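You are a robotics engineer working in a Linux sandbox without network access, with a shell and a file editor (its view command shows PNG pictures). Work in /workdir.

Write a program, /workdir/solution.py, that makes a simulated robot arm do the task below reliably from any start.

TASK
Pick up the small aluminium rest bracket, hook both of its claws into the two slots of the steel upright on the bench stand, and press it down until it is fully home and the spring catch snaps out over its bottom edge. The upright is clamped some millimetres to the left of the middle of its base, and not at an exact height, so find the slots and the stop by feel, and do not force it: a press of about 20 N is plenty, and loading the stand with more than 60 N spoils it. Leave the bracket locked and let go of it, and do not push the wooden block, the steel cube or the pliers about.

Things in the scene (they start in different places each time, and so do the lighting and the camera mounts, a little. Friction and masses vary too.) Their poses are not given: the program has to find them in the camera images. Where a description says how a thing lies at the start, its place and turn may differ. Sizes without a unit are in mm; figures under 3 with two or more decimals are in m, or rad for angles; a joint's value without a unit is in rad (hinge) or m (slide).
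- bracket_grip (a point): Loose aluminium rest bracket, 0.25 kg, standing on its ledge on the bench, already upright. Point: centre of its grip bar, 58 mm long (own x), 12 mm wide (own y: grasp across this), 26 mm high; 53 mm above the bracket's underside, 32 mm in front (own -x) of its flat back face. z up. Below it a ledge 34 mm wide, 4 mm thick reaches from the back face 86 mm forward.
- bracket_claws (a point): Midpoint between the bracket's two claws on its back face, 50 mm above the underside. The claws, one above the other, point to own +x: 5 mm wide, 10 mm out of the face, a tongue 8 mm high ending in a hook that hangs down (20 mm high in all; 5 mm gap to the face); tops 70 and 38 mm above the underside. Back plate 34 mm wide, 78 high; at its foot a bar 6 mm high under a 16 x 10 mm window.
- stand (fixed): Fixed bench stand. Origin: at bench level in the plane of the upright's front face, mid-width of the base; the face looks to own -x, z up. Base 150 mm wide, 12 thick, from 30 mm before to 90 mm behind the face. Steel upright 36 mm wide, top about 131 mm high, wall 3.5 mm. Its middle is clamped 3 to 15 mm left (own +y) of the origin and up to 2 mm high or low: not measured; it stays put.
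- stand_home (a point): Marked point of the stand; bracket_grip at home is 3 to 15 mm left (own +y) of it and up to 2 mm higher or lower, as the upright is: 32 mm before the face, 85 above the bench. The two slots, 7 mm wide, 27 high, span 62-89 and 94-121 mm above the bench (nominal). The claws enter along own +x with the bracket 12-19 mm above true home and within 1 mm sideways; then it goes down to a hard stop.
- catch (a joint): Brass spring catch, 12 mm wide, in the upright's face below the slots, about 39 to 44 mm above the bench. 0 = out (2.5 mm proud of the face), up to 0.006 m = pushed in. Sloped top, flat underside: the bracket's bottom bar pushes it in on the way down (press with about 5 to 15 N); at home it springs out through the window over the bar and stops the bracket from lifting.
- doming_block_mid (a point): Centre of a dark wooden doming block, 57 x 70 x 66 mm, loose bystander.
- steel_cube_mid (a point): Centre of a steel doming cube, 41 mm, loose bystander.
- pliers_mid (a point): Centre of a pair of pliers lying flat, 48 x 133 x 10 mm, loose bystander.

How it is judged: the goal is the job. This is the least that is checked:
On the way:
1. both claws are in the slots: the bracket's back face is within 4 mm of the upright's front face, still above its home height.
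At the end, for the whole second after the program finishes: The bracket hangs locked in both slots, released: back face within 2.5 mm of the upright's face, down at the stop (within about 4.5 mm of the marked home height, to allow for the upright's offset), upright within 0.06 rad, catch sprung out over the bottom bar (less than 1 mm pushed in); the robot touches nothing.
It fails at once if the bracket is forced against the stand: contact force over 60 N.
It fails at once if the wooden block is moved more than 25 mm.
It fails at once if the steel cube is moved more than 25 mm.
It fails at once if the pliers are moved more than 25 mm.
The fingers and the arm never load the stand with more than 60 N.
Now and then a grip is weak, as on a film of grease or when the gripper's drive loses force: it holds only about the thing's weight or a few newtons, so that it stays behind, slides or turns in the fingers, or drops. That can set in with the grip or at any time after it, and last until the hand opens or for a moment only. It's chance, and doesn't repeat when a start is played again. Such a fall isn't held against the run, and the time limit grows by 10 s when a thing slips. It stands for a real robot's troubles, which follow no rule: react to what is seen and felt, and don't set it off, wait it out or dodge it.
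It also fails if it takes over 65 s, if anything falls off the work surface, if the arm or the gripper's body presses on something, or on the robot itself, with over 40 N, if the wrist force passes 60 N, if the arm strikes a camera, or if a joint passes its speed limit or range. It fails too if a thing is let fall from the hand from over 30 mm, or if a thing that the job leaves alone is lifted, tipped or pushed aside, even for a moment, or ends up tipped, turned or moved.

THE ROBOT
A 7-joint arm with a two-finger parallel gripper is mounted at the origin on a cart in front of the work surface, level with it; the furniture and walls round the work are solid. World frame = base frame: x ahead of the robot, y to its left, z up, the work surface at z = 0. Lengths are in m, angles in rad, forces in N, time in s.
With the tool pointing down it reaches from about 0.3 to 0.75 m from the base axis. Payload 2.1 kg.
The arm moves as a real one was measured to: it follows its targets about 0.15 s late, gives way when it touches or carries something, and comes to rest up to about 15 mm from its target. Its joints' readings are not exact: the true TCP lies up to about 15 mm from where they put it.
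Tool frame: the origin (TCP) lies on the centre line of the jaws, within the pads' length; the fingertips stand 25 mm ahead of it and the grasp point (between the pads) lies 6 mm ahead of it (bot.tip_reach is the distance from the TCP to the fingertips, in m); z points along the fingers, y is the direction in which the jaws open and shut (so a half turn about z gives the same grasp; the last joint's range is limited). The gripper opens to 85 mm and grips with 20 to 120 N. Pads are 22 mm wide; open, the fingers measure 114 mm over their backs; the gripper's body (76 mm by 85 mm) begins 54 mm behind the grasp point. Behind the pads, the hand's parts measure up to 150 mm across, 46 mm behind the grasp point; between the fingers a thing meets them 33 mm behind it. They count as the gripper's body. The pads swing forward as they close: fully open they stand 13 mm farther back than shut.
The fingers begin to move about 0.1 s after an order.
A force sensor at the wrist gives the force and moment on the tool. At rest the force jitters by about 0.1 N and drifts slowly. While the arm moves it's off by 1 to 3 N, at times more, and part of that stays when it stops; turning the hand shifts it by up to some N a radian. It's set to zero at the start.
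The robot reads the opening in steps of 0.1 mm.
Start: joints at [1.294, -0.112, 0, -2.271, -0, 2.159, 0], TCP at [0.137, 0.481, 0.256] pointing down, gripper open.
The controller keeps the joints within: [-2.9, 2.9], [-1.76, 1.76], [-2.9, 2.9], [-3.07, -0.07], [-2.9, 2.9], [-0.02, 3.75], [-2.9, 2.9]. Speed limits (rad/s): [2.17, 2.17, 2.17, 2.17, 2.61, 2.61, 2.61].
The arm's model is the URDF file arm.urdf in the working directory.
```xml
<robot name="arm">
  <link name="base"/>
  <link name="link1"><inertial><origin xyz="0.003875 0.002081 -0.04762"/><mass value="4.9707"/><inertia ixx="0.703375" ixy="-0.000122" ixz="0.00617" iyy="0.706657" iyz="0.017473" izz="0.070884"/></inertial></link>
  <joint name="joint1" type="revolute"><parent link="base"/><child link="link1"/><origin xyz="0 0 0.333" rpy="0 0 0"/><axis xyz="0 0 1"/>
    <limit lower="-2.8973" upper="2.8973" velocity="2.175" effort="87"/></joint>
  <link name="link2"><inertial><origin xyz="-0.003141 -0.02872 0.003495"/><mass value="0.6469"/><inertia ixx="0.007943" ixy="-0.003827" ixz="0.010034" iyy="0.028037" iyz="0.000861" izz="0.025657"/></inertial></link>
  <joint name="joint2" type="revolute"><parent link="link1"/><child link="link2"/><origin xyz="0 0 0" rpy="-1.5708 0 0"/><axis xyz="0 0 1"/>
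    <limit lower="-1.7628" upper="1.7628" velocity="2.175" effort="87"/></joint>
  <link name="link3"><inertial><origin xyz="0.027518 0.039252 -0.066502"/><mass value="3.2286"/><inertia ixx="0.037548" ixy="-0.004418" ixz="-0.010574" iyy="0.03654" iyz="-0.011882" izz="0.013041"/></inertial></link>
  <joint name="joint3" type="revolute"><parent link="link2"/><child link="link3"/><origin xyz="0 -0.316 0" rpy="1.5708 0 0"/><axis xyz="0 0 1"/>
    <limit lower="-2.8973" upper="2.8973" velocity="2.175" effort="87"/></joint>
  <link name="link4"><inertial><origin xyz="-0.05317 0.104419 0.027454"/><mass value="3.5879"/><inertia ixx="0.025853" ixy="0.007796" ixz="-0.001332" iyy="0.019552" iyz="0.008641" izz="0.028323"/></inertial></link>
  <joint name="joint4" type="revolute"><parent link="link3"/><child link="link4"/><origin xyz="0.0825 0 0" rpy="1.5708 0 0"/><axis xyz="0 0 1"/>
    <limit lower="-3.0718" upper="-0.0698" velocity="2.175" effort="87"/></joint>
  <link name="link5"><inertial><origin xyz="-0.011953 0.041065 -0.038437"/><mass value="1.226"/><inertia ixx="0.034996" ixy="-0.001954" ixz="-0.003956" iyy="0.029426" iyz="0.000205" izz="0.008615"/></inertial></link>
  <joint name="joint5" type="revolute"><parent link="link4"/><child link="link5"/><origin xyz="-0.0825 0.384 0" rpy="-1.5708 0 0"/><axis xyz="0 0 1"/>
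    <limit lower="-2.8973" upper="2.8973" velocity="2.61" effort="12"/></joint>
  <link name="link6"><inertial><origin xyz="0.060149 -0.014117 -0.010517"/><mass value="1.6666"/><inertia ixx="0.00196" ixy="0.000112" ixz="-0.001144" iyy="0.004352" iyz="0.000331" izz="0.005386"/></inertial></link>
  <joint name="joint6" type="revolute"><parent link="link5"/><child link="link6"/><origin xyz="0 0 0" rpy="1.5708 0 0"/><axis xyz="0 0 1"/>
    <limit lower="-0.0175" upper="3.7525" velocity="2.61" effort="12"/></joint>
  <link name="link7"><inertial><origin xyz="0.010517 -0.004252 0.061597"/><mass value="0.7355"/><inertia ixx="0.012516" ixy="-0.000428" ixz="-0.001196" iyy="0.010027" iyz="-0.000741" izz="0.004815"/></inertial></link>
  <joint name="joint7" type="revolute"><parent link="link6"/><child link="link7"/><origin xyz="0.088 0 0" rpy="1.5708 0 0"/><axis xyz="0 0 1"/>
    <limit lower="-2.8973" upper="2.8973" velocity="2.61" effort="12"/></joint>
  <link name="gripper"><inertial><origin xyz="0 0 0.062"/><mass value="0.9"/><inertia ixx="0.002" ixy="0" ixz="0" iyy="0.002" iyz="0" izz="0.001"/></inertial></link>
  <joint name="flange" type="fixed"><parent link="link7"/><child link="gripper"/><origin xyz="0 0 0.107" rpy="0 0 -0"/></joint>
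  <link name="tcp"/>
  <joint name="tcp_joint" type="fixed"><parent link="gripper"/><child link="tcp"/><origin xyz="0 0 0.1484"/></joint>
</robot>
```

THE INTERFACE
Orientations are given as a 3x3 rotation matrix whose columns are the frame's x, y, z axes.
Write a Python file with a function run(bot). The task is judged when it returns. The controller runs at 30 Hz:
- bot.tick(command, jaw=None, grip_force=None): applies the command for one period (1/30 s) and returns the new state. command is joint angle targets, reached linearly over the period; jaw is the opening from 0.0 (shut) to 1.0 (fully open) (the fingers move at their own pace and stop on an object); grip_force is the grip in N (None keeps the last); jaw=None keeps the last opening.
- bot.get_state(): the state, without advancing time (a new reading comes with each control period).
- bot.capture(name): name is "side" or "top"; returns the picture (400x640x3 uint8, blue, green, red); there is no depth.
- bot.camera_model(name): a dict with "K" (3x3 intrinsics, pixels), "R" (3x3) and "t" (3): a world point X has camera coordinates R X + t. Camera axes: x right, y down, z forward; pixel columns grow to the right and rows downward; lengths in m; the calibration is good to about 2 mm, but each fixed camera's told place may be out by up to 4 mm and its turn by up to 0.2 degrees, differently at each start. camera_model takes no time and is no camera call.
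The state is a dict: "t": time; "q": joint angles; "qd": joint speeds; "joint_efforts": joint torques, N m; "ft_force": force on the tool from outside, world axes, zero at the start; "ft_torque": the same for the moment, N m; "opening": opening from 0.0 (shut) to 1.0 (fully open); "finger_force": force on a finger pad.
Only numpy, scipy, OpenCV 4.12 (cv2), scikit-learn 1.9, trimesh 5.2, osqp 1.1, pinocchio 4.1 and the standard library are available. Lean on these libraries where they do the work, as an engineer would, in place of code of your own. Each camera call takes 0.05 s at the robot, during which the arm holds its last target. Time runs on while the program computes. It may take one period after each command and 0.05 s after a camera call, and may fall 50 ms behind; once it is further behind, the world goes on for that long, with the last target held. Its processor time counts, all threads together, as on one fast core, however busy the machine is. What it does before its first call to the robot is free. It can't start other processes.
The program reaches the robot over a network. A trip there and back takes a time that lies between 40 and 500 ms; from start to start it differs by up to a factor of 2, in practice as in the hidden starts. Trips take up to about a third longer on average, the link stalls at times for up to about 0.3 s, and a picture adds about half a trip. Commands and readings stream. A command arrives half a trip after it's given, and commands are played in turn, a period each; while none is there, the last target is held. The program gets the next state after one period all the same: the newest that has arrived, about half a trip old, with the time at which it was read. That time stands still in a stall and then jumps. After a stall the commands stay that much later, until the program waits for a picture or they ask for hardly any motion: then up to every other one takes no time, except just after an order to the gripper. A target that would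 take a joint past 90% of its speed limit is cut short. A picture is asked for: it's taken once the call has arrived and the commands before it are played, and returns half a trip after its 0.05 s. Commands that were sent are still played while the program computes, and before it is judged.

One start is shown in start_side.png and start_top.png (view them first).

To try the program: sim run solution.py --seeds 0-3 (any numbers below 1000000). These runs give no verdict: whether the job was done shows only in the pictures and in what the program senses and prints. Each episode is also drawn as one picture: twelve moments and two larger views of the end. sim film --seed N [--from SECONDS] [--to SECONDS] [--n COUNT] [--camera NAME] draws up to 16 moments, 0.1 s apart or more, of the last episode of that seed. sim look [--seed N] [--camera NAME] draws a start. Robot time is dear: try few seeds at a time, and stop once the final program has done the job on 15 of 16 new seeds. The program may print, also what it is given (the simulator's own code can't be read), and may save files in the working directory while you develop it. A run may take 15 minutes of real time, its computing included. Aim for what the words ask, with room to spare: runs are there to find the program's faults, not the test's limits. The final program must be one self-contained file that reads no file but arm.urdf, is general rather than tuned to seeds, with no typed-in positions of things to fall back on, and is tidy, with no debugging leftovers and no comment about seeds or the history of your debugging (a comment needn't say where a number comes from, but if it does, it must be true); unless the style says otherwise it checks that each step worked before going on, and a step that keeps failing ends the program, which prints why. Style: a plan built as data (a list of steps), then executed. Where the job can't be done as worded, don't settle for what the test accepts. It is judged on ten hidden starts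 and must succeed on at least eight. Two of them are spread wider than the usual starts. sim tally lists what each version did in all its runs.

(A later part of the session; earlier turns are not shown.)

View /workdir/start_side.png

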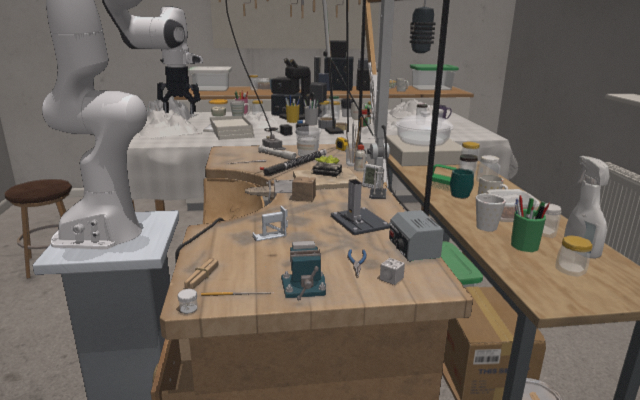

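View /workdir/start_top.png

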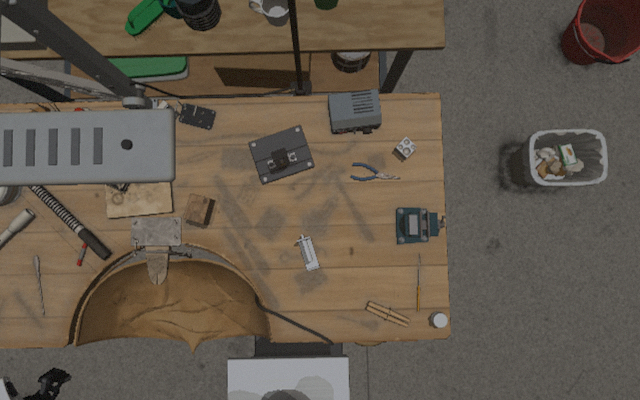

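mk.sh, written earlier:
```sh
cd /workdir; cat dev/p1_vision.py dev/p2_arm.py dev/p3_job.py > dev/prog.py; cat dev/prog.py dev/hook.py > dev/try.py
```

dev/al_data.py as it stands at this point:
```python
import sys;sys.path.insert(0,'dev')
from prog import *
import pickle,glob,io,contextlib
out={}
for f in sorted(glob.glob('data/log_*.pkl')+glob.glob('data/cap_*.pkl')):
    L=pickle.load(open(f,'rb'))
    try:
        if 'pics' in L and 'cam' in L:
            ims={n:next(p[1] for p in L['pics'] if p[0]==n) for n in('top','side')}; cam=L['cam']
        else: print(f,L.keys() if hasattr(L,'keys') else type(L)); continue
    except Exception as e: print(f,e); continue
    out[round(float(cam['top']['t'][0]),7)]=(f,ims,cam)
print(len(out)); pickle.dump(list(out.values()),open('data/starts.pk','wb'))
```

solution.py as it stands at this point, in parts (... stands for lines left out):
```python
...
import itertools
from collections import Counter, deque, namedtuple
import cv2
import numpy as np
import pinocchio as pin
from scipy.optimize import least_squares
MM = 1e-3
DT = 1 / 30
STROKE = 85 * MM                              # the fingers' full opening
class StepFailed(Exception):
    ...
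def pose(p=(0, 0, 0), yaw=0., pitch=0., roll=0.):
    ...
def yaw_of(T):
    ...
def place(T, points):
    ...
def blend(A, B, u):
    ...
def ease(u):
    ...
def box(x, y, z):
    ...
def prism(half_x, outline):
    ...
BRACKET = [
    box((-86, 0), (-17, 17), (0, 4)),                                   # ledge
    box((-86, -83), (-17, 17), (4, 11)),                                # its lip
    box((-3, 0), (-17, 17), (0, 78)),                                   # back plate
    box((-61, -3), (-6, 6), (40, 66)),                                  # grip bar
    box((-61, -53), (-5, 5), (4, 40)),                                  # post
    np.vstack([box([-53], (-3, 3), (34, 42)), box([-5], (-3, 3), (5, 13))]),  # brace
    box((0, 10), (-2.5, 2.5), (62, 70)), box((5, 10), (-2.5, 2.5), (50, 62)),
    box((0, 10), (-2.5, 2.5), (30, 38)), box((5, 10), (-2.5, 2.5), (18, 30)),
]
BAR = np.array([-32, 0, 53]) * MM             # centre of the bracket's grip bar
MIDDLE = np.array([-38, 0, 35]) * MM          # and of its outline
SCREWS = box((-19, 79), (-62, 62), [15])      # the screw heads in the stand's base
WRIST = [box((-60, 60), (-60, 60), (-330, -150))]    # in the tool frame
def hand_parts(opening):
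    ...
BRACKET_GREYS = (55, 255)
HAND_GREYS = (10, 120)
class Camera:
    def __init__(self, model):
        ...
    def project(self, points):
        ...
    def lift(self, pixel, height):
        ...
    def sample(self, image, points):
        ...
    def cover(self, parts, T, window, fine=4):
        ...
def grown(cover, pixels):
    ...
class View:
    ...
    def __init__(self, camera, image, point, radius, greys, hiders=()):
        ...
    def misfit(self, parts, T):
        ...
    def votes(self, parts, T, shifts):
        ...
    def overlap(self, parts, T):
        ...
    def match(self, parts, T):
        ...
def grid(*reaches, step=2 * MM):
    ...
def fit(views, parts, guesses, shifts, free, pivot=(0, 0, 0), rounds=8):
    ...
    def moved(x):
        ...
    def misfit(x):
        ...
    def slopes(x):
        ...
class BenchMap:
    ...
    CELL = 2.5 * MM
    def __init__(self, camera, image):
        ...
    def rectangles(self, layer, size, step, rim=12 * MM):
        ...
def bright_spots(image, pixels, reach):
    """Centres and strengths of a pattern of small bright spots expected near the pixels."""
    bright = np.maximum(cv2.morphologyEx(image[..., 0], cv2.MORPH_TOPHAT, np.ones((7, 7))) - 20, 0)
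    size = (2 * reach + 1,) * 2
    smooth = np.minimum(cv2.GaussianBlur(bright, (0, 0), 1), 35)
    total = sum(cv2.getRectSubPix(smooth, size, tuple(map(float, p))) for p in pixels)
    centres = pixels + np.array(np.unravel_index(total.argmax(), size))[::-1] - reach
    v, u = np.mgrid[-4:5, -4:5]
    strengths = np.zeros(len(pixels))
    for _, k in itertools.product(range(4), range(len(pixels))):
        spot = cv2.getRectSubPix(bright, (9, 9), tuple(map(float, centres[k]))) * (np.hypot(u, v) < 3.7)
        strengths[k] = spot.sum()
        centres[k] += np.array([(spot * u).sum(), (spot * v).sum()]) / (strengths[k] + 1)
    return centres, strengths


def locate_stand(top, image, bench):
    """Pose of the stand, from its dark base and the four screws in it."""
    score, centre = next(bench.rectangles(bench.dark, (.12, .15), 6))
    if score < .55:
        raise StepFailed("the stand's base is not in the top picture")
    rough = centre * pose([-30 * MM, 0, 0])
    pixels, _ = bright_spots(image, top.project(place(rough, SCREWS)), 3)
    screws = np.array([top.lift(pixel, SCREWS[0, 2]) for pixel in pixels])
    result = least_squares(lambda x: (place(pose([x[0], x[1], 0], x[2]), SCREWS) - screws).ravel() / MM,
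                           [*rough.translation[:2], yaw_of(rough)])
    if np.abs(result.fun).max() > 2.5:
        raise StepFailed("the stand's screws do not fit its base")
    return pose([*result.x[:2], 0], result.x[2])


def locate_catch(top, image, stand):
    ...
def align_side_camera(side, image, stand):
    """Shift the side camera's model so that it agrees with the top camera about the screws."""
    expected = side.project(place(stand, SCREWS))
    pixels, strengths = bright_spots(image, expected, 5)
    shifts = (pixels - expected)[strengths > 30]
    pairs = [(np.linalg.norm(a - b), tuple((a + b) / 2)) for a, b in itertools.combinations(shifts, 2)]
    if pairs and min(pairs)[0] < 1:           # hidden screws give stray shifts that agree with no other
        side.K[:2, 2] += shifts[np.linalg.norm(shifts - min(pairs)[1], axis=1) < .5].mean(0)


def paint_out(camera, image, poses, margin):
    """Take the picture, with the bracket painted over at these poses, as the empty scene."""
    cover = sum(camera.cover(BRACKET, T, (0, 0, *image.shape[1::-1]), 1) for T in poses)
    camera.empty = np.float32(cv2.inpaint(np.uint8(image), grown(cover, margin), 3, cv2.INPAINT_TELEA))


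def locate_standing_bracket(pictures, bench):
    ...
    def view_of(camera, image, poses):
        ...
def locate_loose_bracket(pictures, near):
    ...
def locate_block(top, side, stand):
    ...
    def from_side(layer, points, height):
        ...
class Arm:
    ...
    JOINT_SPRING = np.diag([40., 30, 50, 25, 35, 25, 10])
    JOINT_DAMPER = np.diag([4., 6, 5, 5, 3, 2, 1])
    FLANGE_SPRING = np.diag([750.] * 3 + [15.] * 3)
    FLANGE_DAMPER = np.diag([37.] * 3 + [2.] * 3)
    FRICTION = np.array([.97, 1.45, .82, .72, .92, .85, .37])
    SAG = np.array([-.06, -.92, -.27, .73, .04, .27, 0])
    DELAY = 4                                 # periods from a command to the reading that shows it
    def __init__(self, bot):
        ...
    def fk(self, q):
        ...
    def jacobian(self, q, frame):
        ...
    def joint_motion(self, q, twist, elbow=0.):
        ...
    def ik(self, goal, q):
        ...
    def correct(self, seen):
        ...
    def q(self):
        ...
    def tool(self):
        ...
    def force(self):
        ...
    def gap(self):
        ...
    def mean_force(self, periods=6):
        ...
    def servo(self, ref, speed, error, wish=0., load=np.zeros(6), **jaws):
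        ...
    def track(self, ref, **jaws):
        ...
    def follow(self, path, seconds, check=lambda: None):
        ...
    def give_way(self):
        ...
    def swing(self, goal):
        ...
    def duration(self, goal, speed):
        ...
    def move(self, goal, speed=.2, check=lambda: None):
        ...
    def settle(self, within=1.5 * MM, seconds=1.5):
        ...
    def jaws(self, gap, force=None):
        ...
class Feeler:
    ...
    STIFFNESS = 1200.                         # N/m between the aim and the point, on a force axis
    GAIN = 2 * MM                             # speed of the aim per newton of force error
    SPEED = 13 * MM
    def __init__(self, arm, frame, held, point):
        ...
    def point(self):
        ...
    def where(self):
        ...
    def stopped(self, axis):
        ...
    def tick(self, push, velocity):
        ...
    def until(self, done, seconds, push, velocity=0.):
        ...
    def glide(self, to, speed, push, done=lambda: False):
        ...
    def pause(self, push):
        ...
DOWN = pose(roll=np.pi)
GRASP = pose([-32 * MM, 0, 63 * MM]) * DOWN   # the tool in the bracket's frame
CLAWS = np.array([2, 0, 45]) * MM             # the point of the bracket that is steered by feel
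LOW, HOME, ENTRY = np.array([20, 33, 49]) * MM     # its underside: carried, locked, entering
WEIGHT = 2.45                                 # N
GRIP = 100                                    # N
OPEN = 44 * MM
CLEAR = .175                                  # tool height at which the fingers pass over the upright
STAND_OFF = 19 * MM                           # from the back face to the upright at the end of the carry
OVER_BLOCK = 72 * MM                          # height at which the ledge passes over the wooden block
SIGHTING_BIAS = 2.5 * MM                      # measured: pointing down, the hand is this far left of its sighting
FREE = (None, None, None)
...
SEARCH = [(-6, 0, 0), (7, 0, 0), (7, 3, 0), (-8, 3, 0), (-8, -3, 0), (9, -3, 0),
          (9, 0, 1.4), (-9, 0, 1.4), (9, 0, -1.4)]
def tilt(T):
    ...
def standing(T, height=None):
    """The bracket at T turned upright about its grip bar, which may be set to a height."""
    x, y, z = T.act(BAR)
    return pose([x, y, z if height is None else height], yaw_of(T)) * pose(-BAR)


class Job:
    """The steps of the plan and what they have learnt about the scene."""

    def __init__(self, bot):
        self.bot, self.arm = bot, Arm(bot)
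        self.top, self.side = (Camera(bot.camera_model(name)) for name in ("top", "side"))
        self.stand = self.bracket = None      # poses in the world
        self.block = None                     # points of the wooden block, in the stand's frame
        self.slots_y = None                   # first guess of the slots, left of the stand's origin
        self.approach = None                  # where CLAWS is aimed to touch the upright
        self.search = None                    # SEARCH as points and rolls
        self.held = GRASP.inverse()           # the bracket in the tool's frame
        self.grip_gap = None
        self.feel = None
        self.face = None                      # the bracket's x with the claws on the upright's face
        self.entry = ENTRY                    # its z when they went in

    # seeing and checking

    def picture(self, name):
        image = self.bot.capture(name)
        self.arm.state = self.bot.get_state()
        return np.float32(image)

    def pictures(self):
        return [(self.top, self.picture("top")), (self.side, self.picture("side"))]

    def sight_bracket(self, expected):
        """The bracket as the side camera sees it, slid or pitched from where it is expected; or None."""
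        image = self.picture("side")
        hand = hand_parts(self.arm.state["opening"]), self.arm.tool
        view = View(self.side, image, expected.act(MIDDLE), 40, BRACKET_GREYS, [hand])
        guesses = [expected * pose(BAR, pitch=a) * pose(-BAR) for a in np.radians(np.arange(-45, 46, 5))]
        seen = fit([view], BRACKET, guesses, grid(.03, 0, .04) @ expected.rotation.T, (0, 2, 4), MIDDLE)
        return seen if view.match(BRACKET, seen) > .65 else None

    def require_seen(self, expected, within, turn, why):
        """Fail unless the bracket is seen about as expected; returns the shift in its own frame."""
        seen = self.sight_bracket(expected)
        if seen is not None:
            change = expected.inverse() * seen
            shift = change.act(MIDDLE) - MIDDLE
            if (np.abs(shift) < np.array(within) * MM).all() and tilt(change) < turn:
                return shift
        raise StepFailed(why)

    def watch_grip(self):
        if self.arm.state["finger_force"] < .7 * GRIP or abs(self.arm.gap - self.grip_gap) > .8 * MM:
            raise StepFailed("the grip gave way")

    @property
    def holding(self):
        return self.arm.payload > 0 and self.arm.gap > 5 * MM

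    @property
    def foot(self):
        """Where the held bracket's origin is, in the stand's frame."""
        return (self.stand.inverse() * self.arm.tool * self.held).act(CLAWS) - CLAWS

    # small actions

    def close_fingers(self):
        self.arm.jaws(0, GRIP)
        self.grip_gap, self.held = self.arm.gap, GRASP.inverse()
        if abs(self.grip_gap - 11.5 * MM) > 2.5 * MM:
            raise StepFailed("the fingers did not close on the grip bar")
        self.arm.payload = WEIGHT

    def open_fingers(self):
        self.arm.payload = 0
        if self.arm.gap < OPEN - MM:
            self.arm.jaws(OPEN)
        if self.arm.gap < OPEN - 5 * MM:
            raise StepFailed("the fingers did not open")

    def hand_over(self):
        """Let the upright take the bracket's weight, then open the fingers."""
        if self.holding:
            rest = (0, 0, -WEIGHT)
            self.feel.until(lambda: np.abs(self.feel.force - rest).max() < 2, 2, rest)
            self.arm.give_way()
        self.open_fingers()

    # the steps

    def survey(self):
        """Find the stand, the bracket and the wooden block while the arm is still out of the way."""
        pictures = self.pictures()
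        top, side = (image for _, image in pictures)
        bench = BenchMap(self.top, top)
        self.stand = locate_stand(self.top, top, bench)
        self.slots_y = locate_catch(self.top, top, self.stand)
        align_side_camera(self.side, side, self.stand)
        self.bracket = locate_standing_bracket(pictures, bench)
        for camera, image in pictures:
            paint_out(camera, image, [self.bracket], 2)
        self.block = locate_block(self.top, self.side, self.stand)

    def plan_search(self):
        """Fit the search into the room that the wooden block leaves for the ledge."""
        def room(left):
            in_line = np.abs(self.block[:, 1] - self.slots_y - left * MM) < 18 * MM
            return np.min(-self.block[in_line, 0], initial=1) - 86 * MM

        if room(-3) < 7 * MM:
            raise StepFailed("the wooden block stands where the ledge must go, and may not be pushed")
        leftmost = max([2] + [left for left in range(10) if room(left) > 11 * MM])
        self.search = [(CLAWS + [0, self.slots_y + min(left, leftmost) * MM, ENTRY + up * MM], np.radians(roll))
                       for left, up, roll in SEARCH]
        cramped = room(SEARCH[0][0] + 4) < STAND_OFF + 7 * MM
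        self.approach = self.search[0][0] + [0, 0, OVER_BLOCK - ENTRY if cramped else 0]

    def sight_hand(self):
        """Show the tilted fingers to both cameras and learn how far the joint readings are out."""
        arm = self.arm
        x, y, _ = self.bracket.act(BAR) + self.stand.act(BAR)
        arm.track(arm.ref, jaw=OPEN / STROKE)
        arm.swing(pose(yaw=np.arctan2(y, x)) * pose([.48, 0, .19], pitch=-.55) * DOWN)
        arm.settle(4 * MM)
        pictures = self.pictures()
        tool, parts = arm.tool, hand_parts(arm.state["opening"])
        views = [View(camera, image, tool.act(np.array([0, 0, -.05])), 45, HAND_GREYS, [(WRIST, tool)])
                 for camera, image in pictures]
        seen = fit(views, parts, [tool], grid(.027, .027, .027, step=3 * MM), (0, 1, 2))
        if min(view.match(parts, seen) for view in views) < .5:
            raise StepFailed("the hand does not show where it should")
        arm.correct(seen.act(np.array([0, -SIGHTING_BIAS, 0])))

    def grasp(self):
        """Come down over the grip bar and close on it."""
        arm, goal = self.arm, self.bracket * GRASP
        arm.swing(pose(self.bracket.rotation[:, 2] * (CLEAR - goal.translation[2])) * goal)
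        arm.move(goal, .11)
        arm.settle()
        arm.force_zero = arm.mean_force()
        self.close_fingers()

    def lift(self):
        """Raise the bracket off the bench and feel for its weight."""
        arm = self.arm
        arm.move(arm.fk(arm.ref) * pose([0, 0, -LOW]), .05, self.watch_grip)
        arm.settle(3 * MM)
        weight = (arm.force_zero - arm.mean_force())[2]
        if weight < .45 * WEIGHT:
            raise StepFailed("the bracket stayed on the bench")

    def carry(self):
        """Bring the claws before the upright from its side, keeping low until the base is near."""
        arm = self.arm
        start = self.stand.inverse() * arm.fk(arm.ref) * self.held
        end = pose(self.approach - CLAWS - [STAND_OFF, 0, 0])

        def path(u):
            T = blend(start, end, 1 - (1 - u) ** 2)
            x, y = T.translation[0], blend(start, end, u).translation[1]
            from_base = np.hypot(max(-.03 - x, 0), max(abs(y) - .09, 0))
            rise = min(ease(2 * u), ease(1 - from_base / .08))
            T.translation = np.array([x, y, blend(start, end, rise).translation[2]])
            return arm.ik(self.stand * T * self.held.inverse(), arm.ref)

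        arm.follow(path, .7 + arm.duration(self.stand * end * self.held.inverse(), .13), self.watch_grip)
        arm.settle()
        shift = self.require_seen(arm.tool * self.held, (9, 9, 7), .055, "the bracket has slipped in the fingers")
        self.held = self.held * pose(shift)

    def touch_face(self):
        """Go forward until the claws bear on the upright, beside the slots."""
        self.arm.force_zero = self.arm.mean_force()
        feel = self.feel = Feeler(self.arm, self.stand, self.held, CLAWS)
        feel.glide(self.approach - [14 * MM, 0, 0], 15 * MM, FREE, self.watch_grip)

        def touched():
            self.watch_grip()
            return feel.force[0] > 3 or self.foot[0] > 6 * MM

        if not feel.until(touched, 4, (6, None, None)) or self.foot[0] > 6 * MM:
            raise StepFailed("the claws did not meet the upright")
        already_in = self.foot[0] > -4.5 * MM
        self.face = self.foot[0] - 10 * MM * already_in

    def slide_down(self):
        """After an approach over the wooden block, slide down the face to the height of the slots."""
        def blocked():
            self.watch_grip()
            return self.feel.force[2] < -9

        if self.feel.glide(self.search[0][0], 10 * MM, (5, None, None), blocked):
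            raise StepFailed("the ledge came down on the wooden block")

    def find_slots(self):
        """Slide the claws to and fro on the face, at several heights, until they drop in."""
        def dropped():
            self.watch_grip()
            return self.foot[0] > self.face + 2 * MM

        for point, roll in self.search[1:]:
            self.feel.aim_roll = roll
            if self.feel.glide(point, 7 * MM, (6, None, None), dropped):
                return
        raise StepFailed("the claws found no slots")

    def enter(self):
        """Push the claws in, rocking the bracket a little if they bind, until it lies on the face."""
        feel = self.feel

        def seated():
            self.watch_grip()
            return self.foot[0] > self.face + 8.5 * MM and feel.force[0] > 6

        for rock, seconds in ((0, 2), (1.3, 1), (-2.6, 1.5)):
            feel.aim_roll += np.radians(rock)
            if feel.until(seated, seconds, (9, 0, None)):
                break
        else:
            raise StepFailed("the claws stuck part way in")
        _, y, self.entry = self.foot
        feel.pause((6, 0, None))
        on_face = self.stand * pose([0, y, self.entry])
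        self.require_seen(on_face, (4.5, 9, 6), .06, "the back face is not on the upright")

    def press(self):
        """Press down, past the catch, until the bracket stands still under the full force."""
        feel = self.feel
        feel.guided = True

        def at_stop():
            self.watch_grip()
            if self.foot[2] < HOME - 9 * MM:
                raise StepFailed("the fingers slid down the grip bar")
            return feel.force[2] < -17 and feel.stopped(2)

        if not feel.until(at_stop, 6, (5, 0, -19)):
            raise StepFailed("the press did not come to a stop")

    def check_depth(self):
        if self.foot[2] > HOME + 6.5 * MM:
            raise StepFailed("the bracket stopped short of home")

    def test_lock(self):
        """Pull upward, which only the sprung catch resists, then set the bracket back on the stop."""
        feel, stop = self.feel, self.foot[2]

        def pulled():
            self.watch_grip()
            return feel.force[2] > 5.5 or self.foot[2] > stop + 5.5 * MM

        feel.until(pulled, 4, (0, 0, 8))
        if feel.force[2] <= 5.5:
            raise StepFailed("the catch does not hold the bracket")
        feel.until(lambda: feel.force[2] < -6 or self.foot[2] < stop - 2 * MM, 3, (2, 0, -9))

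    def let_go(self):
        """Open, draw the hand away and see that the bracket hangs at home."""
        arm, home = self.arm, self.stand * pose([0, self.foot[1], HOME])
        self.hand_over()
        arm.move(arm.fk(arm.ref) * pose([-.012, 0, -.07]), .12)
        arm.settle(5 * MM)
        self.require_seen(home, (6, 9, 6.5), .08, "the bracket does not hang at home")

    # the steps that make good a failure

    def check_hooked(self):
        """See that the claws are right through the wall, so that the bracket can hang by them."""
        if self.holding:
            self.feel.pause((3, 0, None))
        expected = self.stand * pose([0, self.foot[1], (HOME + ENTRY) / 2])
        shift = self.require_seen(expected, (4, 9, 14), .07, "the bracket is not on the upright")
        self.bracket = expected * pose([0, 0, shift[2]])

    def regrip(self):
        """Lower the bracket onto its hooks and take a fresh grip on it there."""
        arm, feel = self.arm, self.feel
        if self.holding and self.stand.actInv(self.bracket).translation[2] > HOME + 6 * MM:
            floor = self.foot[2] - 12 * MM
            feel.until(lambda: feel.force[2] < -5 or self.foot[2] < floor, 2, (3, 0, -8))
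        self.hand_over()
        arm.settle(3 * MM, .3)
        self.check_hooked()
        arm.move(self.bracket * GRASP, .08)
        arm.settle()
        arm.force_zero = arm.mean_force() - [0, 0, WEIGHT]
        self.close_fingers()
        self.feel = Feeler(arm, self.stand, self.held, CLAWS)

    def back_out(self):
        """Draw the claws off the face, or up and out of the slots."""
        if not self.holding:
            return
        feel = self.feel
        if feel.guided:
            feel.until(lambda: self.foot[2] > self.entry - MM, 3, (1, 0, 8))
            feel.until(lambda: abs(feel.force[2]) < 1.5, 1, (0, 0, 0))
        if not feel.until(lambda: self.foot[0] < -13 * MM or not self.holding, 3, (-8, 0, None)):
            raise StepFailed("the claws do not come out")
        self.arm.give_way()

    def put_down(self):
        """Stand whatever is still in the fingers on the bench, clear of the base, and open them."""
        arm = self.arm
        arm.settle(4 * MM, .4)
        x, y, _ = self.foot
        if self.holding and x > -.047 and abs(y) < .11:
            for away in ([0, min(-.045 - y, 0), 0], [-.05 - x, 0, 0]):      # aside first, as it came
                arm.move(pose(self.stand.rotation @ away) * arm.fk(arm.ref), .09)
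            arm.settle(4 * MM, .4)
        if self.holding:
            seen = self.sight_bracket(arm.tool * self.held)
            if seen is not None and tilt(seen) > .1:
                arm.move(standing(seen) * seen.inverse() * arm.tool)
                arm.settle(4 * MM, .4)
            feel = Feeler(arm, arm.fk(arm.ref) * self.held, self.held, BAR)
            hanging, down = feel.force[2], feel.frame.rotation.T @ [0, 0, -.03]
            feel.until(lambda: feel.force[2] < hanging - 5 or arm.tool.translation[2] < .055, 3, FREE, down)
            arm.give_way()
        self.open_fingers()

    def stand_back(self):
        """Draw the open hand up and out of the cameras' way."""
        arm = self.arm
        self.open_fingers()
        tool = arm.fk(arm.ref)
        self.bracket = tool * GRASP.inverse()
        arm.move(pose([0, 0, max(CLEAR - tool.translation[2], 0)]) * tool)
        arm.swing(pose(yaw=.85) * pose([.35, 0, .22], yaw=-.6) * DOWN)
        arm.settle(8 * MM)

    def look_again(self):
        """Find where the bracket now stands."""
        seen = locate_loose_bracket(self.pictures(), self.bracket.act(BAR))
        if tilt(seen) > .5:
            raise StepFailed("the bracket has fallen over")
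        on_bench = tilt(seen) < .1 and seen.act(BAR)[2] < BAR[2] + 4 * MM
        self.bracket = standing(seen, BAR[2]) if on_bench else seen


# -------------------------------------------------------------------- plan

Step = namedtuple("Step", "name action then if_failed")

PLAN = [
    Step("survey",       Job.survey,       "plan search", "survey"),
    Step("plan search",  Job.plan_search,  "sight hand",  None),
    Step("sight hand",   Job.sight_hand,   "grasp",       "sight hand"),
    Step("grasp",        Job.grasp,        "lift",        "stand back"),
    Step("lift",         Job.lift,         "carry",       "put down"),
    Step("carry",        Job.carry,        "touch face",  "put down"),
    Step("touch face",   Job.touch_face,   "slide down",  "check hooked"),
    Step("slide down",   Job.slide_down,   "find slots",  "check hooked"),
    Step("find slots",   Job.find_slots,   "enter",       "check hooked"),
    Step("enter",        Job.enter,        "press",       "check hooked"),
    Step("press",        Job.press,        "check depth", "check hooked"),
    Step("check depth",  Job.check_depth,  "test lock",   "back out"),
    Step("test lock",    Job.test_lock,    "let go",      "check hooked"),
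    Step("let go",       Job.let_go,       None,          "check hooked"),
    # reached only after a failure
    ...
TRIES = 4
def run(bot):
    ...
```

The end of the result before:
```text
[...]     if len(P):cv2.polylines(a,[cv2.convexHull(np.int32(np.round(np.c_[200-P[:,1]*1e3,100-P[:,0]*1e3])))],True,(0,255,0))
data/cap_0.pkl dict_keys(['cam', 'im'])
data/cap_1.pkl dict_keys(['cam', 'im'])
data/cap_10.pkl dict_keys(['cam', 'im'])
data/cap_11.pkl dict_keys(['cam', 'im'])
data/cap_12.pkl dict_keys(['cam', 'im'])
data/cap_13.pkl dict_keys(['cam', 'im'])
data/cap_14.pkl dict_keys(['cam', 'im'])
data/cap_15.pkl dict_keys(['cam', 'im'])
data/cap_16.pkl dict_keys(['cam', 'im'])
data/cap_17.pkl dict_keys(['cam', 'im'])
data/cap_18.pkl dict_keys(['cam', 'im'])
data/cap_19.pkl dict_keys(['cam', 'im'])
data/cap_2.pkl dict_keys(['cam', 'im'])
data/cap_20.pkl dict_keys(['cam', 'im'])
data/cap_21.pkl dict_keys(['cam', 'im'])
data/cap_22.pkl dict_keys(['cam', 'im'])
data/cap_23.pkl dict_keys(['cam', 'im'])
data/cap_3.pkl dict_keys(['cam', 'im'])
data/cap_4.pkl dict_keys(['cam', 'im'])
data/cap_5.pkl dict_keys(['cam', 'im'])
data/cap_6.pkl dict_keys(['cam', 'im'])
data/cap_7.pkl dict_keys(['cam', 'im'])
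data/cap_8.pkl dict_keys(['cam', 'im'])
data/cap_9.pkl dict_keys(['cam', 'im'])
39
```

```bash
cd /workdir && python3 - <<'E'
s=open('dev/al_data.py').read()
s=s.replace("else: print(f,L.keys() if hasattr(L,'keys') else type(L)); continue","else: ims={n:L['im'][n][0] for n in('top','side')}; cam=L['cam']")
open('dev/al_data.py','w').write(s)
E
python3 dev/al_data.py; cat > dev/al.py <<'E'
import sys;sys.path.insert(0,'dev')
from prog import *
import pickle,io,contextlib
np.set_printoptions(precision=1,suppress=True,linewidth=220,floatmode='fixed',sign=' ')
tiles=[]
for n,(f,ims,cam) in enumerate(pickle.load(open('data/starts.pk','rb'))):
    top,side=Camera(cam['top']),Camera(cam['side']); ti,si=np.float32(ims['top']),np.float32(ims['side'])
    bench=BenchMap(top,ti); stand=locate_stand(top,ti,bench)
    old=Camera(cam['side']); align_side_camera(old,si,stand); so=old.K[:2,2]-side.K[:2,2]
    ex=side.project(place(stand,SCREWS))
    shifts=grid(6,6,step=.25)
    blue=cv2.GaussianBlur(si[...,0],(0,0),.6)
    def at(p): return cv2.remap(blue,np.float32(p),None,cv2.INTER_CUBIC)
    P=ex[None]+shifts[:,None]
    ring=np.max([at(P+[3*np.cos(a),2.5*np.sin(a)]) for a in np.arange(12)*np.pi/6],axis=0)
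    spot=np.clip(at(P)-ring,0,None)
    sc=np.sqrt(spot).sum(1); b=sc.argmax(); far=np.linalg.norm(shifts-shifts[b],axis=1)>2
    print(n,f[5:-4],'old',so,'new',shifts[b],'d %.1f'%np.linalg.norm(so-shifts[b]),spot[b],'score %.1f next %.1f'%(sc[b],sc[far].max()), '<<<' if np.linalg.norm(so-shifts[b])>.7 else '')
E
python3 dev/al.py
```

```text
44
0 log_13061 old [-1.3  0.2] new [-1.2  0.2] d 0.1 [ 31.2  22.6  49.1  24.8] score 22.3 next 1.4 
1 log_81551 old [ 2.3  1.2] new [ 2.2  1.0] d 0.2 [ 35.4  16.8  20.3  17.5] score 18.7 next 3.7 
2 log_50924 old [ 1.5 -1.2] new [ 2.5 -1.0] d 1.0 [ 10.8  10.1   8.0  23.8] score 14.2 next 6.5 <<<
3 log_20353 old [-3.5 -0.1] new [-3.2 -0.2] d 0.3 [ 57.3  30.6  38.9  25.7] score 24.4 next 1.4 
4 log_35062 old [-1.8  0.6] new [-1.8  0.5] d 0.1 [ 56.7  37.6  62.8  51.0] score 28.7 next 5.1 
5 log_39956 old [-0.1  1.6] new [ 0.0  1.2] d 0.4 [ 47.1  24.1  36.1  19.5] score 22.2 next 5.5 
6 log_40149 old [-1.1 -0.3] new [-1.0 -0.5] d 0.2 [ 55.3  25.7  58.8  33.4] score 26.0 next 3.5 
7 log_05002 old [ 0.2  0.9] new [ 0.2  0.8] d 0.1 [ 49.8  34.8  68.5  43.8] score 27.8 next 3.3 
8 cap_16 old [ 1.3 -1.7] new [ 1.2 -1.8] d 0.1 [ 50.8  25.8  42.7  28.0] score 24.0 next 2.6 
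9 log_03676 old [ 2.9  0.2] new [ 2.8  0.0] d 0.3 [ 28.7  19.6  46.6  20.1] score 21.1 next 1.7 
10 log_89600 old [-1.9  1.0] new [-1.8  1.0] d 0.2 [ 32.1  13.6  33.1  13.4] score 18.8 next 1.9 
11 cap_19 old [ 1.6 -0.5] new [ 1.5 -0.5] d 0.1 [ 40.5  21.6  55.1  30.8] score 24.0 next 1.6 
12 log_29042 old [ 0.4  0.8] new [ 0.8  0.8] d 0.3 [ 47.6  18.0  20.9  19.2] score 20.1 next 6.3 
13 cap_20 old [-0.6  2.1] new [-0.5  2.0] d 0.2 [ 39.2  32.3   0.0  34.6] score 17.8 next 4.4 
14 log_94938 old [ 2.6  1.2] new [ 2.5  1.0] d 0.3 [ 53.9  32.7   2.1  29.6] score 19.9 next 2.3 
15 cap_22 old [-1.7 -1.0] new [-1.5 -1.0] d 0.2 [ 54.2  31.9  36.0  27.4] score 24.2 next 3.7 
16 cap_23 old [ 3.1  1.7] new [ 3.2  1.5] d 0.2 [ 49.1   2.3  61.3  26.3] score 21.5 next 4.3 
17 log_44863 old [-1.3 -0.9] new [-1.2 -1.2] d 0.4 [ 36.6  16.4  52.8  24.7] score 22.3 next 3.8 
18 log_28155 old [ 1.0  0.4] new [ 1.2  0.2] d 0.3 [ 38.1  23.8  51.2  24.7] score 23.2 next 1.7 
19 log_36645 old [-0.6 -0.9] new [-0.5 -1.0] d 0.1 [ 67.0  26.4   0.0  28.8] score 18.7 next 3.0 
20 log_38385 old [ 0.8 -0.5] new [ 0.8 -0.8] d 0.2 [ 59.2  29.3  37.0  30.2] score 24.7 next 3.8 
21 log_64502 old [-1.5  0.0] new [-1.5 -0.2] d 0.3 [ 45.9  11.7  45.4  18.3] score 21.2 next 5.5 
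22 log_49639 old [ 1.1  1.2] new [ 1.2  1.0] d 0.3 [ 67.9  41.9  54.7  41.9] score 28.6 next 1.6 
23 log_66307 old [-0.7 -0.9] new [-0.8 -1.0] d 0.1 [ 28.1  15.5  37.3  20.1] score 19.8 next 6.4 
24 log_07367 old [ 1.2 -0.5] new [ 1.0 -0.5] d 0.2 [ 41.5  33.0  52.6  33.1] score 25.2 next 2.1 
25 log_10333 old [ 0.5  0.9] new [ 0.5  1.0] d 0.1 [ 66.1  44.0  62.5  42.7] score 29.2 next 1.4 
26 log_20955 old [-0.3  0.9] new [-0.2  0.8] d 0.2 [ 31.2  14.7  43.9  18.1] score 20.3 next 1.8 
27 log_28391 old [ 0.6  1.1] new [ 0.8  1.0] d 0.2 [ 48.3  20.2  34.6  19.6] score 21.8 next 6.6 
28 log_34977 old [-1.1 -0.7] new [-1.0 -0.8] d 0.1 [ 31.6  20.6  52.8  29.1] score 22.8 next 6.1 
29 log_35664 old [-1.4  0.1] new [-1.2  0.0] d 0.2 [ 60.6  36.3  30.5  42.6] score 25.9 next 4.9 
30 log_40312 old [-0.0 -0.3] new [ 0.0 -0.5] d 0.2 [ 60.2  35.9  59.4  27.0] score 26.7 next 2.2 
31 log_55421 old [-0.1  1.2] new [ 0.0  1.0] d 0.2 [  5.7   4.8  41.6  29.5] score 16.5 next 2.6 
32 log_58073 old [-1.9  2.1] new [-2.0  2.0] d 0.1 [ 41.8  10.6  50.6  22.6] score 21.6 next 1.2 
33 log_61448 old [ 0.0  1.4] new [ 0.0  1.2] d 0.1 [ 40.7  31.6  72.8  31.5] score 26.1 next 1.9 
34 log_70965 old [-0.6 -0.5] new [-0.8 -0.8] d 0.3 [  0.0  28.3  46.6  33.7] score 18.0 next 3.1 
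35 log_72196 old [ 1.2  0.1] new [ 1.5  0.0] d 0.3 [ 70.3  34.2  41.2  31.8] score 26.3 next 1.5 
36 log_72220 old [-7.9  5.2] new [ 0.2 -2.5] d 11.2 [ 54.6  10.4   0.0  16.7] score 14.7 next 4.3 <<<
37 log_72363 old [ 1.0  2.7] new [ 1.0  2.8] d 0.1 [ 64.3  27.1  52.1  47.5] score 27.3 next 1.3 
38 log_73941 old [ 0.4  1.2] new [ 0.2  1.0] d 0.2 [ 18.0  28.1   0.0  21.1] score 14.1 next 5.6 
39 log_74893 old [ 0.2  1.7] new [ 0.2  1.5] d 0.2 [  0.0  25.2  47.2  28.8] score 17.3 next 1.6 
40 log_76247 old [-0.1 -0.1] new [ 0.0 -0.2] d 0.2 [ 41.7  20.4  12.6  18.1] score 18.8 next 4.1 
41 log_78233 old [ 0.5  0.3] new [ 0.5  0.0] d 0.3 [ 57.2  30.4  50.7  28.0] score 25.5 next 1.2 
42 log_82231 old [-1.4 -0.5] new [-1.5 -0.8] d 0.3 [ 51.8  41.5  57.2  39.9] score 27.5 next 3.5 
43 log_90422 old [ 1.0 -1.3] new [ 1.0 -1.5] d 0.2 [ 46.5  16.9  23.8  20.5] score 20.3 next 2.0
```

```bash
cd /workdir && python3 - <<'E'
def sub(path, pairs):
    s=open(path).read()
    for a,b in pairs:
        assert s.count(a)==1,(path,a,s.count(a))
        s=s.replace(a,b)
    open(path,'w').write(s)
s=open('dev/p1_vision.py').read()
i=s.index("    expected = side.project(place(stand, SCREWS))"); k=s.index("def paint_out")
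s=s[:i]+'''    blue = cv2.GaussianBlur(image[..., 0], (0, 0), .6)
    shifts = grid(6, 6, step=.25)
    pixels = side.project(place(stand, SCREWS)) + shifts[:, None]

    def level(offset):
        return cv2.remap(blue, np.float32(pixels + offset), None, cv2.INTER_CUBIC)

    # A screw outshines the whole ring around it, which a bright edge does not.
    ring = np.max([level([3 * np.cos(a), 2.5 * np.sin(a)]) for a in np.arange(12) * np.pi / 6], axis=0)
    scores = np.sqrt(np.maximum(level([0, 0]) - ring, 0)).sum(1)
    if scores.max() > 8:                      # else the screws are hidden, and the told model stands
        side.K[:2, 2] += shifts[scores.argmax()]


'''+s[k:]
open('dev/p1_vision.py','w').write(s)
sub('dev/p1_vision.py',[
('"""Centres and strengths of a pattern','"""Centres of a pattern'),
('    strengths = np.zeros(len(pixels))\n',''),
('        strengths[k] = spot.sum()\n',''),
('(strengths[k] + 1)','(spot.sum() + 1)'),
('return centres, strengths','return centres'),
('pixels, _ = bright_spots','pixels = bright_spots'),
])
sub('dev/p3_job.py',[
('''        if min(view.match(parts, seen) for view in views) < .5:
''','''        off = np.linalg.norm(seen.translation - tool.translation)
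        if off > 28 * MM or min(view.match(parts, seen) for view in views) < .5:
'''),
])
E
sh dev/mk.sh && grep -v '#D$' dev/prog.py > solution.py && sed -n 230,285p solution.py
cat > dev/off.py <<'E'
import sys;sys.path.insert(0,'dev')
from prog import *
import pickle,glob,io,contextlib
np.set_printoptions(precision=1,suppress=True,linewidth=220,floatmode='fixed',sign=' ')
for f,ims,cam in pickle.load(open('data/starts.pk','rb')):
    class B:
        def get_state(s): return {'q':np.zeros(7)}
        def camera_model(s,n): return cam[n]
        def capture(s,n): return ims[n]
    j=Job(B()); o=io.StringIO()
    with contextlib.redirect_stdout(o):
        j.survey()
        try: j.plan_search(); msg='over' if j.approach[2]>j.search[0][0][2] else ''
        except StepFailed as e: msg=str(e)
    l=o.getvalue().split('\n'); h=''
    L=pickle.load(open(f,'rb'))
    if 'pics' in L and len(L['pics'])>3 and L['pics'][3][3]=='sight hand':
        k=L['ticks'][L['pics'][3][2]-1]; tool=j.arm.fk(k['q']); parts=hand_parts(k['opening'])
        vs=[View(c,np.float32(L['pics'][i][1]),tool.act(np.array([0,0,-.05])),45,HAND_GREYS,[(WRIST,tool)]) for c,i in((j.top,2),(j.side,3))]
        seen=fit(vs,parts,[tool],grid(.027,.027,.027,step=3*MM),(0,1,2)); d=(seen.translation-tool.translation)*1e3
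        h='hand %s |%.0f| %s'%(d,np.linalg.norm(d),[round(float(v.match(parts,seen)),2) for v in vs])
    print(f[5:-4],l[0],l[1][:13],h,msg)
E
python3 dev/off.py
```

```text
            best[np.hypot(self.x - self.x[cell], self.y - self.y[cell]) < .06] = 0


def bright_spots(image, pixels, reach):
    """Centres of a pattern of small bright spots expected near the pixels."""
    bright = np.maximum(cv2.morphologyEx(image[..., 0], cv2.MORPH_TOPHAT, np.ones((7, 7))) - 20, 0)
    size = (2 * reach + 1,) * 2
    smooth = np.minimum(cv2.GaussianBlur(bright, (0, 0), 1), 35)
    total = sum(cv2.getRectSubPix(smooth, size, tuple(map(float, p))) for p in pixels)
    centres = pixels + np.array(np.unravel_index(total.argmax(), size))[::-1] - reach
    v, u = np.mgrid[-4:5, -4:5]
    for _, k in itertools.product(range(4), range(len(pixels))):
        spot = cv2.getRectSubPix(bright, (9, 9), tuple(map(float, centres[k]))) * (np.hypot(u, v) < 3.7)
        centres[k] += np.array([(spot * u).sum(), (spot * v).sum()]) / (spot.sum() + 1)
    return centres


def locate_stand(top, image, bench):
    """Pose of the stand, from its dark base and the four screws in it."""
    score, centre = next(bench.rectangles(bench.dark, (.12, .15), 6))
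    if score < .55:
        raise StepFailed("the stand's base is not in the top picture")
    rough = centre * pose([-30 * MM, 0, 0])
    pixels = bright_spots(image, top.project(place(rough, SCREWS)), 3)
    screws = np.array([top.lift(pixel, SCREWS[0, 2]) for pixel in pixels])
    result = least_squares(lambda x: (place(pose([x[0], x[1], 0], x[2]), SCREWS) - screws).ravel() / MM,
                           [*rough.translation[:2], yaw_of(rough)])
    if np.abs(result.fun).max() > 2.5:
        raise StepFailed("the stand's screws do not fit its base")
    return pose([*result.x[:2], 0], result.x[2])


def locate_catch(top, image, stand):
    """How far left of the base's middle the brass catch shows: the first guess for the slots."""
    y, x = np.meshgrid(np.arange(-12, 30.1, .5) * MM, np.arange(-4, 2.1) * MM)
    colour = top.sample(image, place(stand, np.dstack([x, y, np.full_like(x, 42 * MM)])))
    brass = (colour[..., 2] - colour[..., 0]).mean(0)
    score = np.convolve(brass, np.r_[[-1.] * 6, [.5] * 24, [-1.] * 6], "valid")
    middles = y[0, 17:-18]
    return np.clip(middles[score.argmax()], 3 * MM, 15 * MM)


def align_side_camera(side, image, stand):
    """Shift the side camera's model so that it agrees with the top camera about the screws."""
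    blue = cv2.GaussianBlur(image[..., 0], (0, 0), .6)
    shifts = grid(6, 6, step=.25)
    pixels = side.project(place(stand, SCREWS)) + shifts[:, None]

    def level(offset):
        return cv2.remap(blue, np.float32(pixels + offset), None, cv2.INTER_CUBIC)

    # A screw outshines the whole ring around it, which a bright edge does not.
    ring = np.max([level([3 * np.cos(a), 2.5 * np.sin(a)]) for a in np.arange(12) * np.pi / 6], axis=0)
    scores = np.sqrt(np.maximum(level([0, 0]) - ring, 0)).sum(1)
    if scores.max() > 8:                      # else the screws are hidden, and the told model stands
        side.K[:2, 2] += shifts[scores.argmax()]
log_13061    ends [ 0.9  0.8  0.9  0.4]    block 0.78 hand [-0.1 -1.3 -4.8] |5| [0.87, 0.91] 
log_81551    ends [ 0.9  0.8  0.8  0.5]    block 0.76 hand [-6.3  2.7 -3.6] |8| [0.86, 0.91] 
log_50924    ends [ 0.9  0.5  0.8  0.5]    block 0.0  hand [-10.5  -0.7  -2.5] |11| [0.88, 0.77] 
log_20353    ends [ 0.9  0.6  0.9  0.4]    block 0.15 hand [ 1.5  0.1 -4.2] |4| [0.86, 0.84] 
log_35062    ends [ 0.9  0.8  0.9  0.5]    block 0.75 hand [-3.6  2.1 -5.1] |7| [0.89, 0.92] 
log_39956    ends [ 0.9  0.6  0.9  0.5]    block 0.01 hand [-5.9  3.4 -5.1] |8| [0.89, 0.92] 
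log_40149    ends [ 0.9  0.7  0.9  0.4]    block 0.34 hand [-1.5 -0.5 -4.1] |4| [0.83, 0.91] 
log_05002    ends [ 0.9  0.8  0.8  0.5]    block 0.03 hand [-5.4  1.9 -3.8] |7| [0.76, 0.93] 
cap_16    ends [ 0.9  0.8  0.9  0.5]    block 0.7   the wooden block stands where the ledge must go, and may not be pushed
log_03676    ends [ 0.9  0.7  0.9  0.4]    block 0.79  the wooden block stands where the ledge must go, and may not be pushed
log_89600    ends [ 0.9  0.8  0.9  0.5]    block 0.79 hand [-0.9 -5.9 -5.0] |8| [0.88, 0.84] over
cap_19    ends [ 0.9  0.6  0.9  0.4]    block 0.62  
log_29042    ends [ 1.0  0.7  0.9  0.4]    block 0.11 hand [-2.1 -5.8 -6.3] |9| [0.92, 0.91] 
cap_20    ends [ 0.9  0.8  0.9  0.5]    block 0.01  
log_94938    ends [ 0.9  0.7  0.9  0.5]    block 0.12 hand [-6.1 -4.0 -3.6] |8| [0.84, 0.92] 
cap_22    ends [ 1.0  0.9  0.9  0.5]    block 0.02  
cap_23    ends [ 0.8  0.9  0.8  0.5]    block 0.22  
log_44863    ends [ 0.9  0.8  0.9  0.5]    block 0.65 hand [-1.4 -0.5 -6.0] |6| [0.87, 0.93] 
log_28155    ends [ 0.9  0.8  0.9  0.5]    block 0.06 hand [-6.7 -0.9 -6.0] |9| [0.9, 0.83] 
log_36645    ends [ 0.9  0.7  0.9  0.4]    block 0.04 hand [-4.9 -0.4 -4.8] |7| [0.89, 0.92] 
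log_38385    ends [ 0.9  0.6  0.9  0.4]    block 0.0  hand [-3.3 -2.7 -4.7] |6| [0.78, 0.93] 
log_64502    ends [ 0.9  0.8  0.9  0.5]    block 0.76 hand [-1.9 -2.0 -5.6] |6| [0.92, 0.87] 
log_49639    ends [ 0.9  0.6  0.8  0.4]    block 0.0  hand [-4.9 -0.7 -1.9] |5| [0.88, 0.77] 
log_66307    ends [ 1.0  0.8  0.9  0.5]    block 0.0  hand [-4.0  0.4 -1.9] |4| [0.78, 0.68] 
log_07367    ends [ 0.9  0.7  0.9  0.5]    block 0.0  hand [-5.2  0.5 -4.1] |7| [0.89, 0.84] 
log_10333    ends [ 0.9  0.8  0.9  0.5]    block 0.09 hand [-3.6 -4.3 -7.0] |9| [0.87, 0.91] 
log_20955    ends [ 1.0  0.9  0.9  0.5]    block 0.77 hand [-1.7  0.6 -5.2] |5| [0.8, 0.89] 
log_28391    ends [ 1.0  0.7  0.9  0.5]    block 0.0  hand [-8.0  2.5 -5.2] |10| [0.9, 0.93] 
log_34977    ends [ 1.0  0.8  0.9  0.5]    block 0.66 hand [-2.0  1.7 -3.4] |4| [0.91, 0.91] 
log_35664    ends [ 1.0  0.7  0.9  0.5]    block 0.01 hand [-1.8 -3.8 -5.2] |7| [0.89, 0.91] 
log_40312    ends [ 0.9  0.7  0.9  0.5]    block 0.01 hand [-1.8 -2.6 -4.6] |6| [0.88, 0.93] 
log_55421    ends [ 0.9  0.5  0.9  0.4]    block 0.0  hand [-2.5 -5.1 -4.0] |7| [0.85, 0.92] 
log_58073    ends [ 0.9  0.7  0.9  0.5]    block 0.82 hand [-2.1  3.2 -3.8] |5| [0.81, 0.93] 
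log_61448    ends [ 1.0  0.8  0.9  0.5]    block 0.54 hand [-4.2  2.5 -4.6] |7| [0.88, 0.91] 
log_70965    ends [ 1.0  0.6  0.9  0.4]    block 0.02 hand [-3.5 -3.8 -2.8] |6| [0.86, 0.79] 
log_72196    ends [ 0.9  0.6  0.8  0.4]    block 0.01 hand [-9.1  2.3 -1.2] |9| [0.86, 0.79] 
log_72220    ends [ 0.9  0.7  0.9  0.5]    block 0.01 hand [-6.1 -3.2 -2.7] |7| [0.73, 0.78] 
log_72363    ends [ 0.9  0.9  0.9  0.5]    block 0.23 hand [-7.6  3.8 -4.0] |9| [0.89, 0.92] 
log_73941    ends [ 0.9  0.6  0.9  0.4]    block 0.17 hand [-4.2 -3.8 -8.1] |10| [0.83, 0.91] 
log_74893    ends [ 0.9  0.8  0.8  0.5]    block 0.0  hand [-8.0  1.1 -3.4] |9| [0.76, 0.92] 
log_76247    ends [ 0.9  0.7  0.9  0.5]    block 0.01 hand [-5.2  1.4 -5.4] |8| [0.79, 0.92] 
log_78233    ends [ 0.9  0.6  0.9  0.4]    block 0.84 hand [-5.5 -4.1 -5.6] |9| [0.86, 0.92] 
log_82231    ends [ 1.0  0.7  0.9  0.4]    block 0.0  hand [-1.9 -2.0 -5.2] |6| [0.88, 0.92] 
log_90422    ends [ 0.9  0.7  0.8  0.4]    block 0.01 hand [-8.3 -1.7 -1.2] |9| [0.76, 0.85]
```

```bash
cd /workdir && sim run solution.py --seeds 214,216-222 | grep -v drawn; sim tally | tail -1
```

```text
seed 214: ran (25.15 s, 0.7 s of it while the program computed)
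  peaks (forces smoothed over 0.04 s; joint_speed as a share of its limit): {'wrist_N': 16.37, 'joint_speed': 0.52}
  printed:
    The bracket is locked on the upright and released.
seed 216: ran (24.46 s, 0.73 s of it while the program computed)
  peaks (forces smoothed over 0.04 s; joint_speed as a share of its limit): {'wrist_N': 16.56, 'joint_speed': 0.53}
  printed:
    The bracket is locked on the upright and released.
seed 217: ran (24.41 s, 0.62 s of it while the program computed)
  peaks (forces smoothed over 0.04 s; joint_speed as a share of its limit): {'wrist_N': 16.17, 'joint_speed': 0.52}
  printed:
    The bracket is locked on the upright and released.
seed 218: ran (25.42 s, 0.79 s of it while the program computed)
  peaks (forces smoothed over 0.04 s; joint_speed as a share of its limit): {'wrist_N': 15.95, 'joint_speed': 0.52}
  printed:
    The bracket is locked on the upright and released.
seed 219: ran (7.89 s, 0.47 s of it while the program computed)
  peaks (forces smoothed over 0.04 s; joint_speed as a share of its limit): {'wrist_N': 1.27, 'joint_speed': 0.53}
  printed:
    'sight hand' failed: the hand does not show where it should. Going on with 'sight hand'.
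    'sight hand' failed: the hand does not show where it should. Going on with 'sight hand'.
    'sight hand' failed: the hand does not show where it should. Going on with 'sight hand'.
    Stopping: 'sight hand' failed 4 time(s): the hand does not show where it should.
seed 220: ran (23.67 s, 0.73 s of it while the program computed)
  peaks (forces smoothed over 0.04 s; joint_speed as a share of its limit): {'wrist_N': 15.72, 'joint_speed': 0.52}
  printed:
    The bracket is locked on the upright and released.
seed 221: ran (25.08 s, 0.74 s of it while the program computed)
  peaks (forces smoothed over 0.04 s; joint_speed as a share of its limit): {'wrist_N': 16.78, 'joint_speed': 0.52}
  printed:
    The bracket is locked on the upright and released.
seed 222: ran (22.65 s, 0.68 s of it while the program computed)
  peaks (forces smoothed over 0.04 s; joint_speed as a share of its limit): {'wrist_N': 16.0, 'joint_speed': 0.51}
  printed:
    The bracket is locked on the upright and released.
8 run
version 20, solution.py as it stands: 8 runs, on seeds 214,216-222; peak wrist force 17 N, highest fall 0 mm, largest shift of a thing to be left alone 0 mm
```

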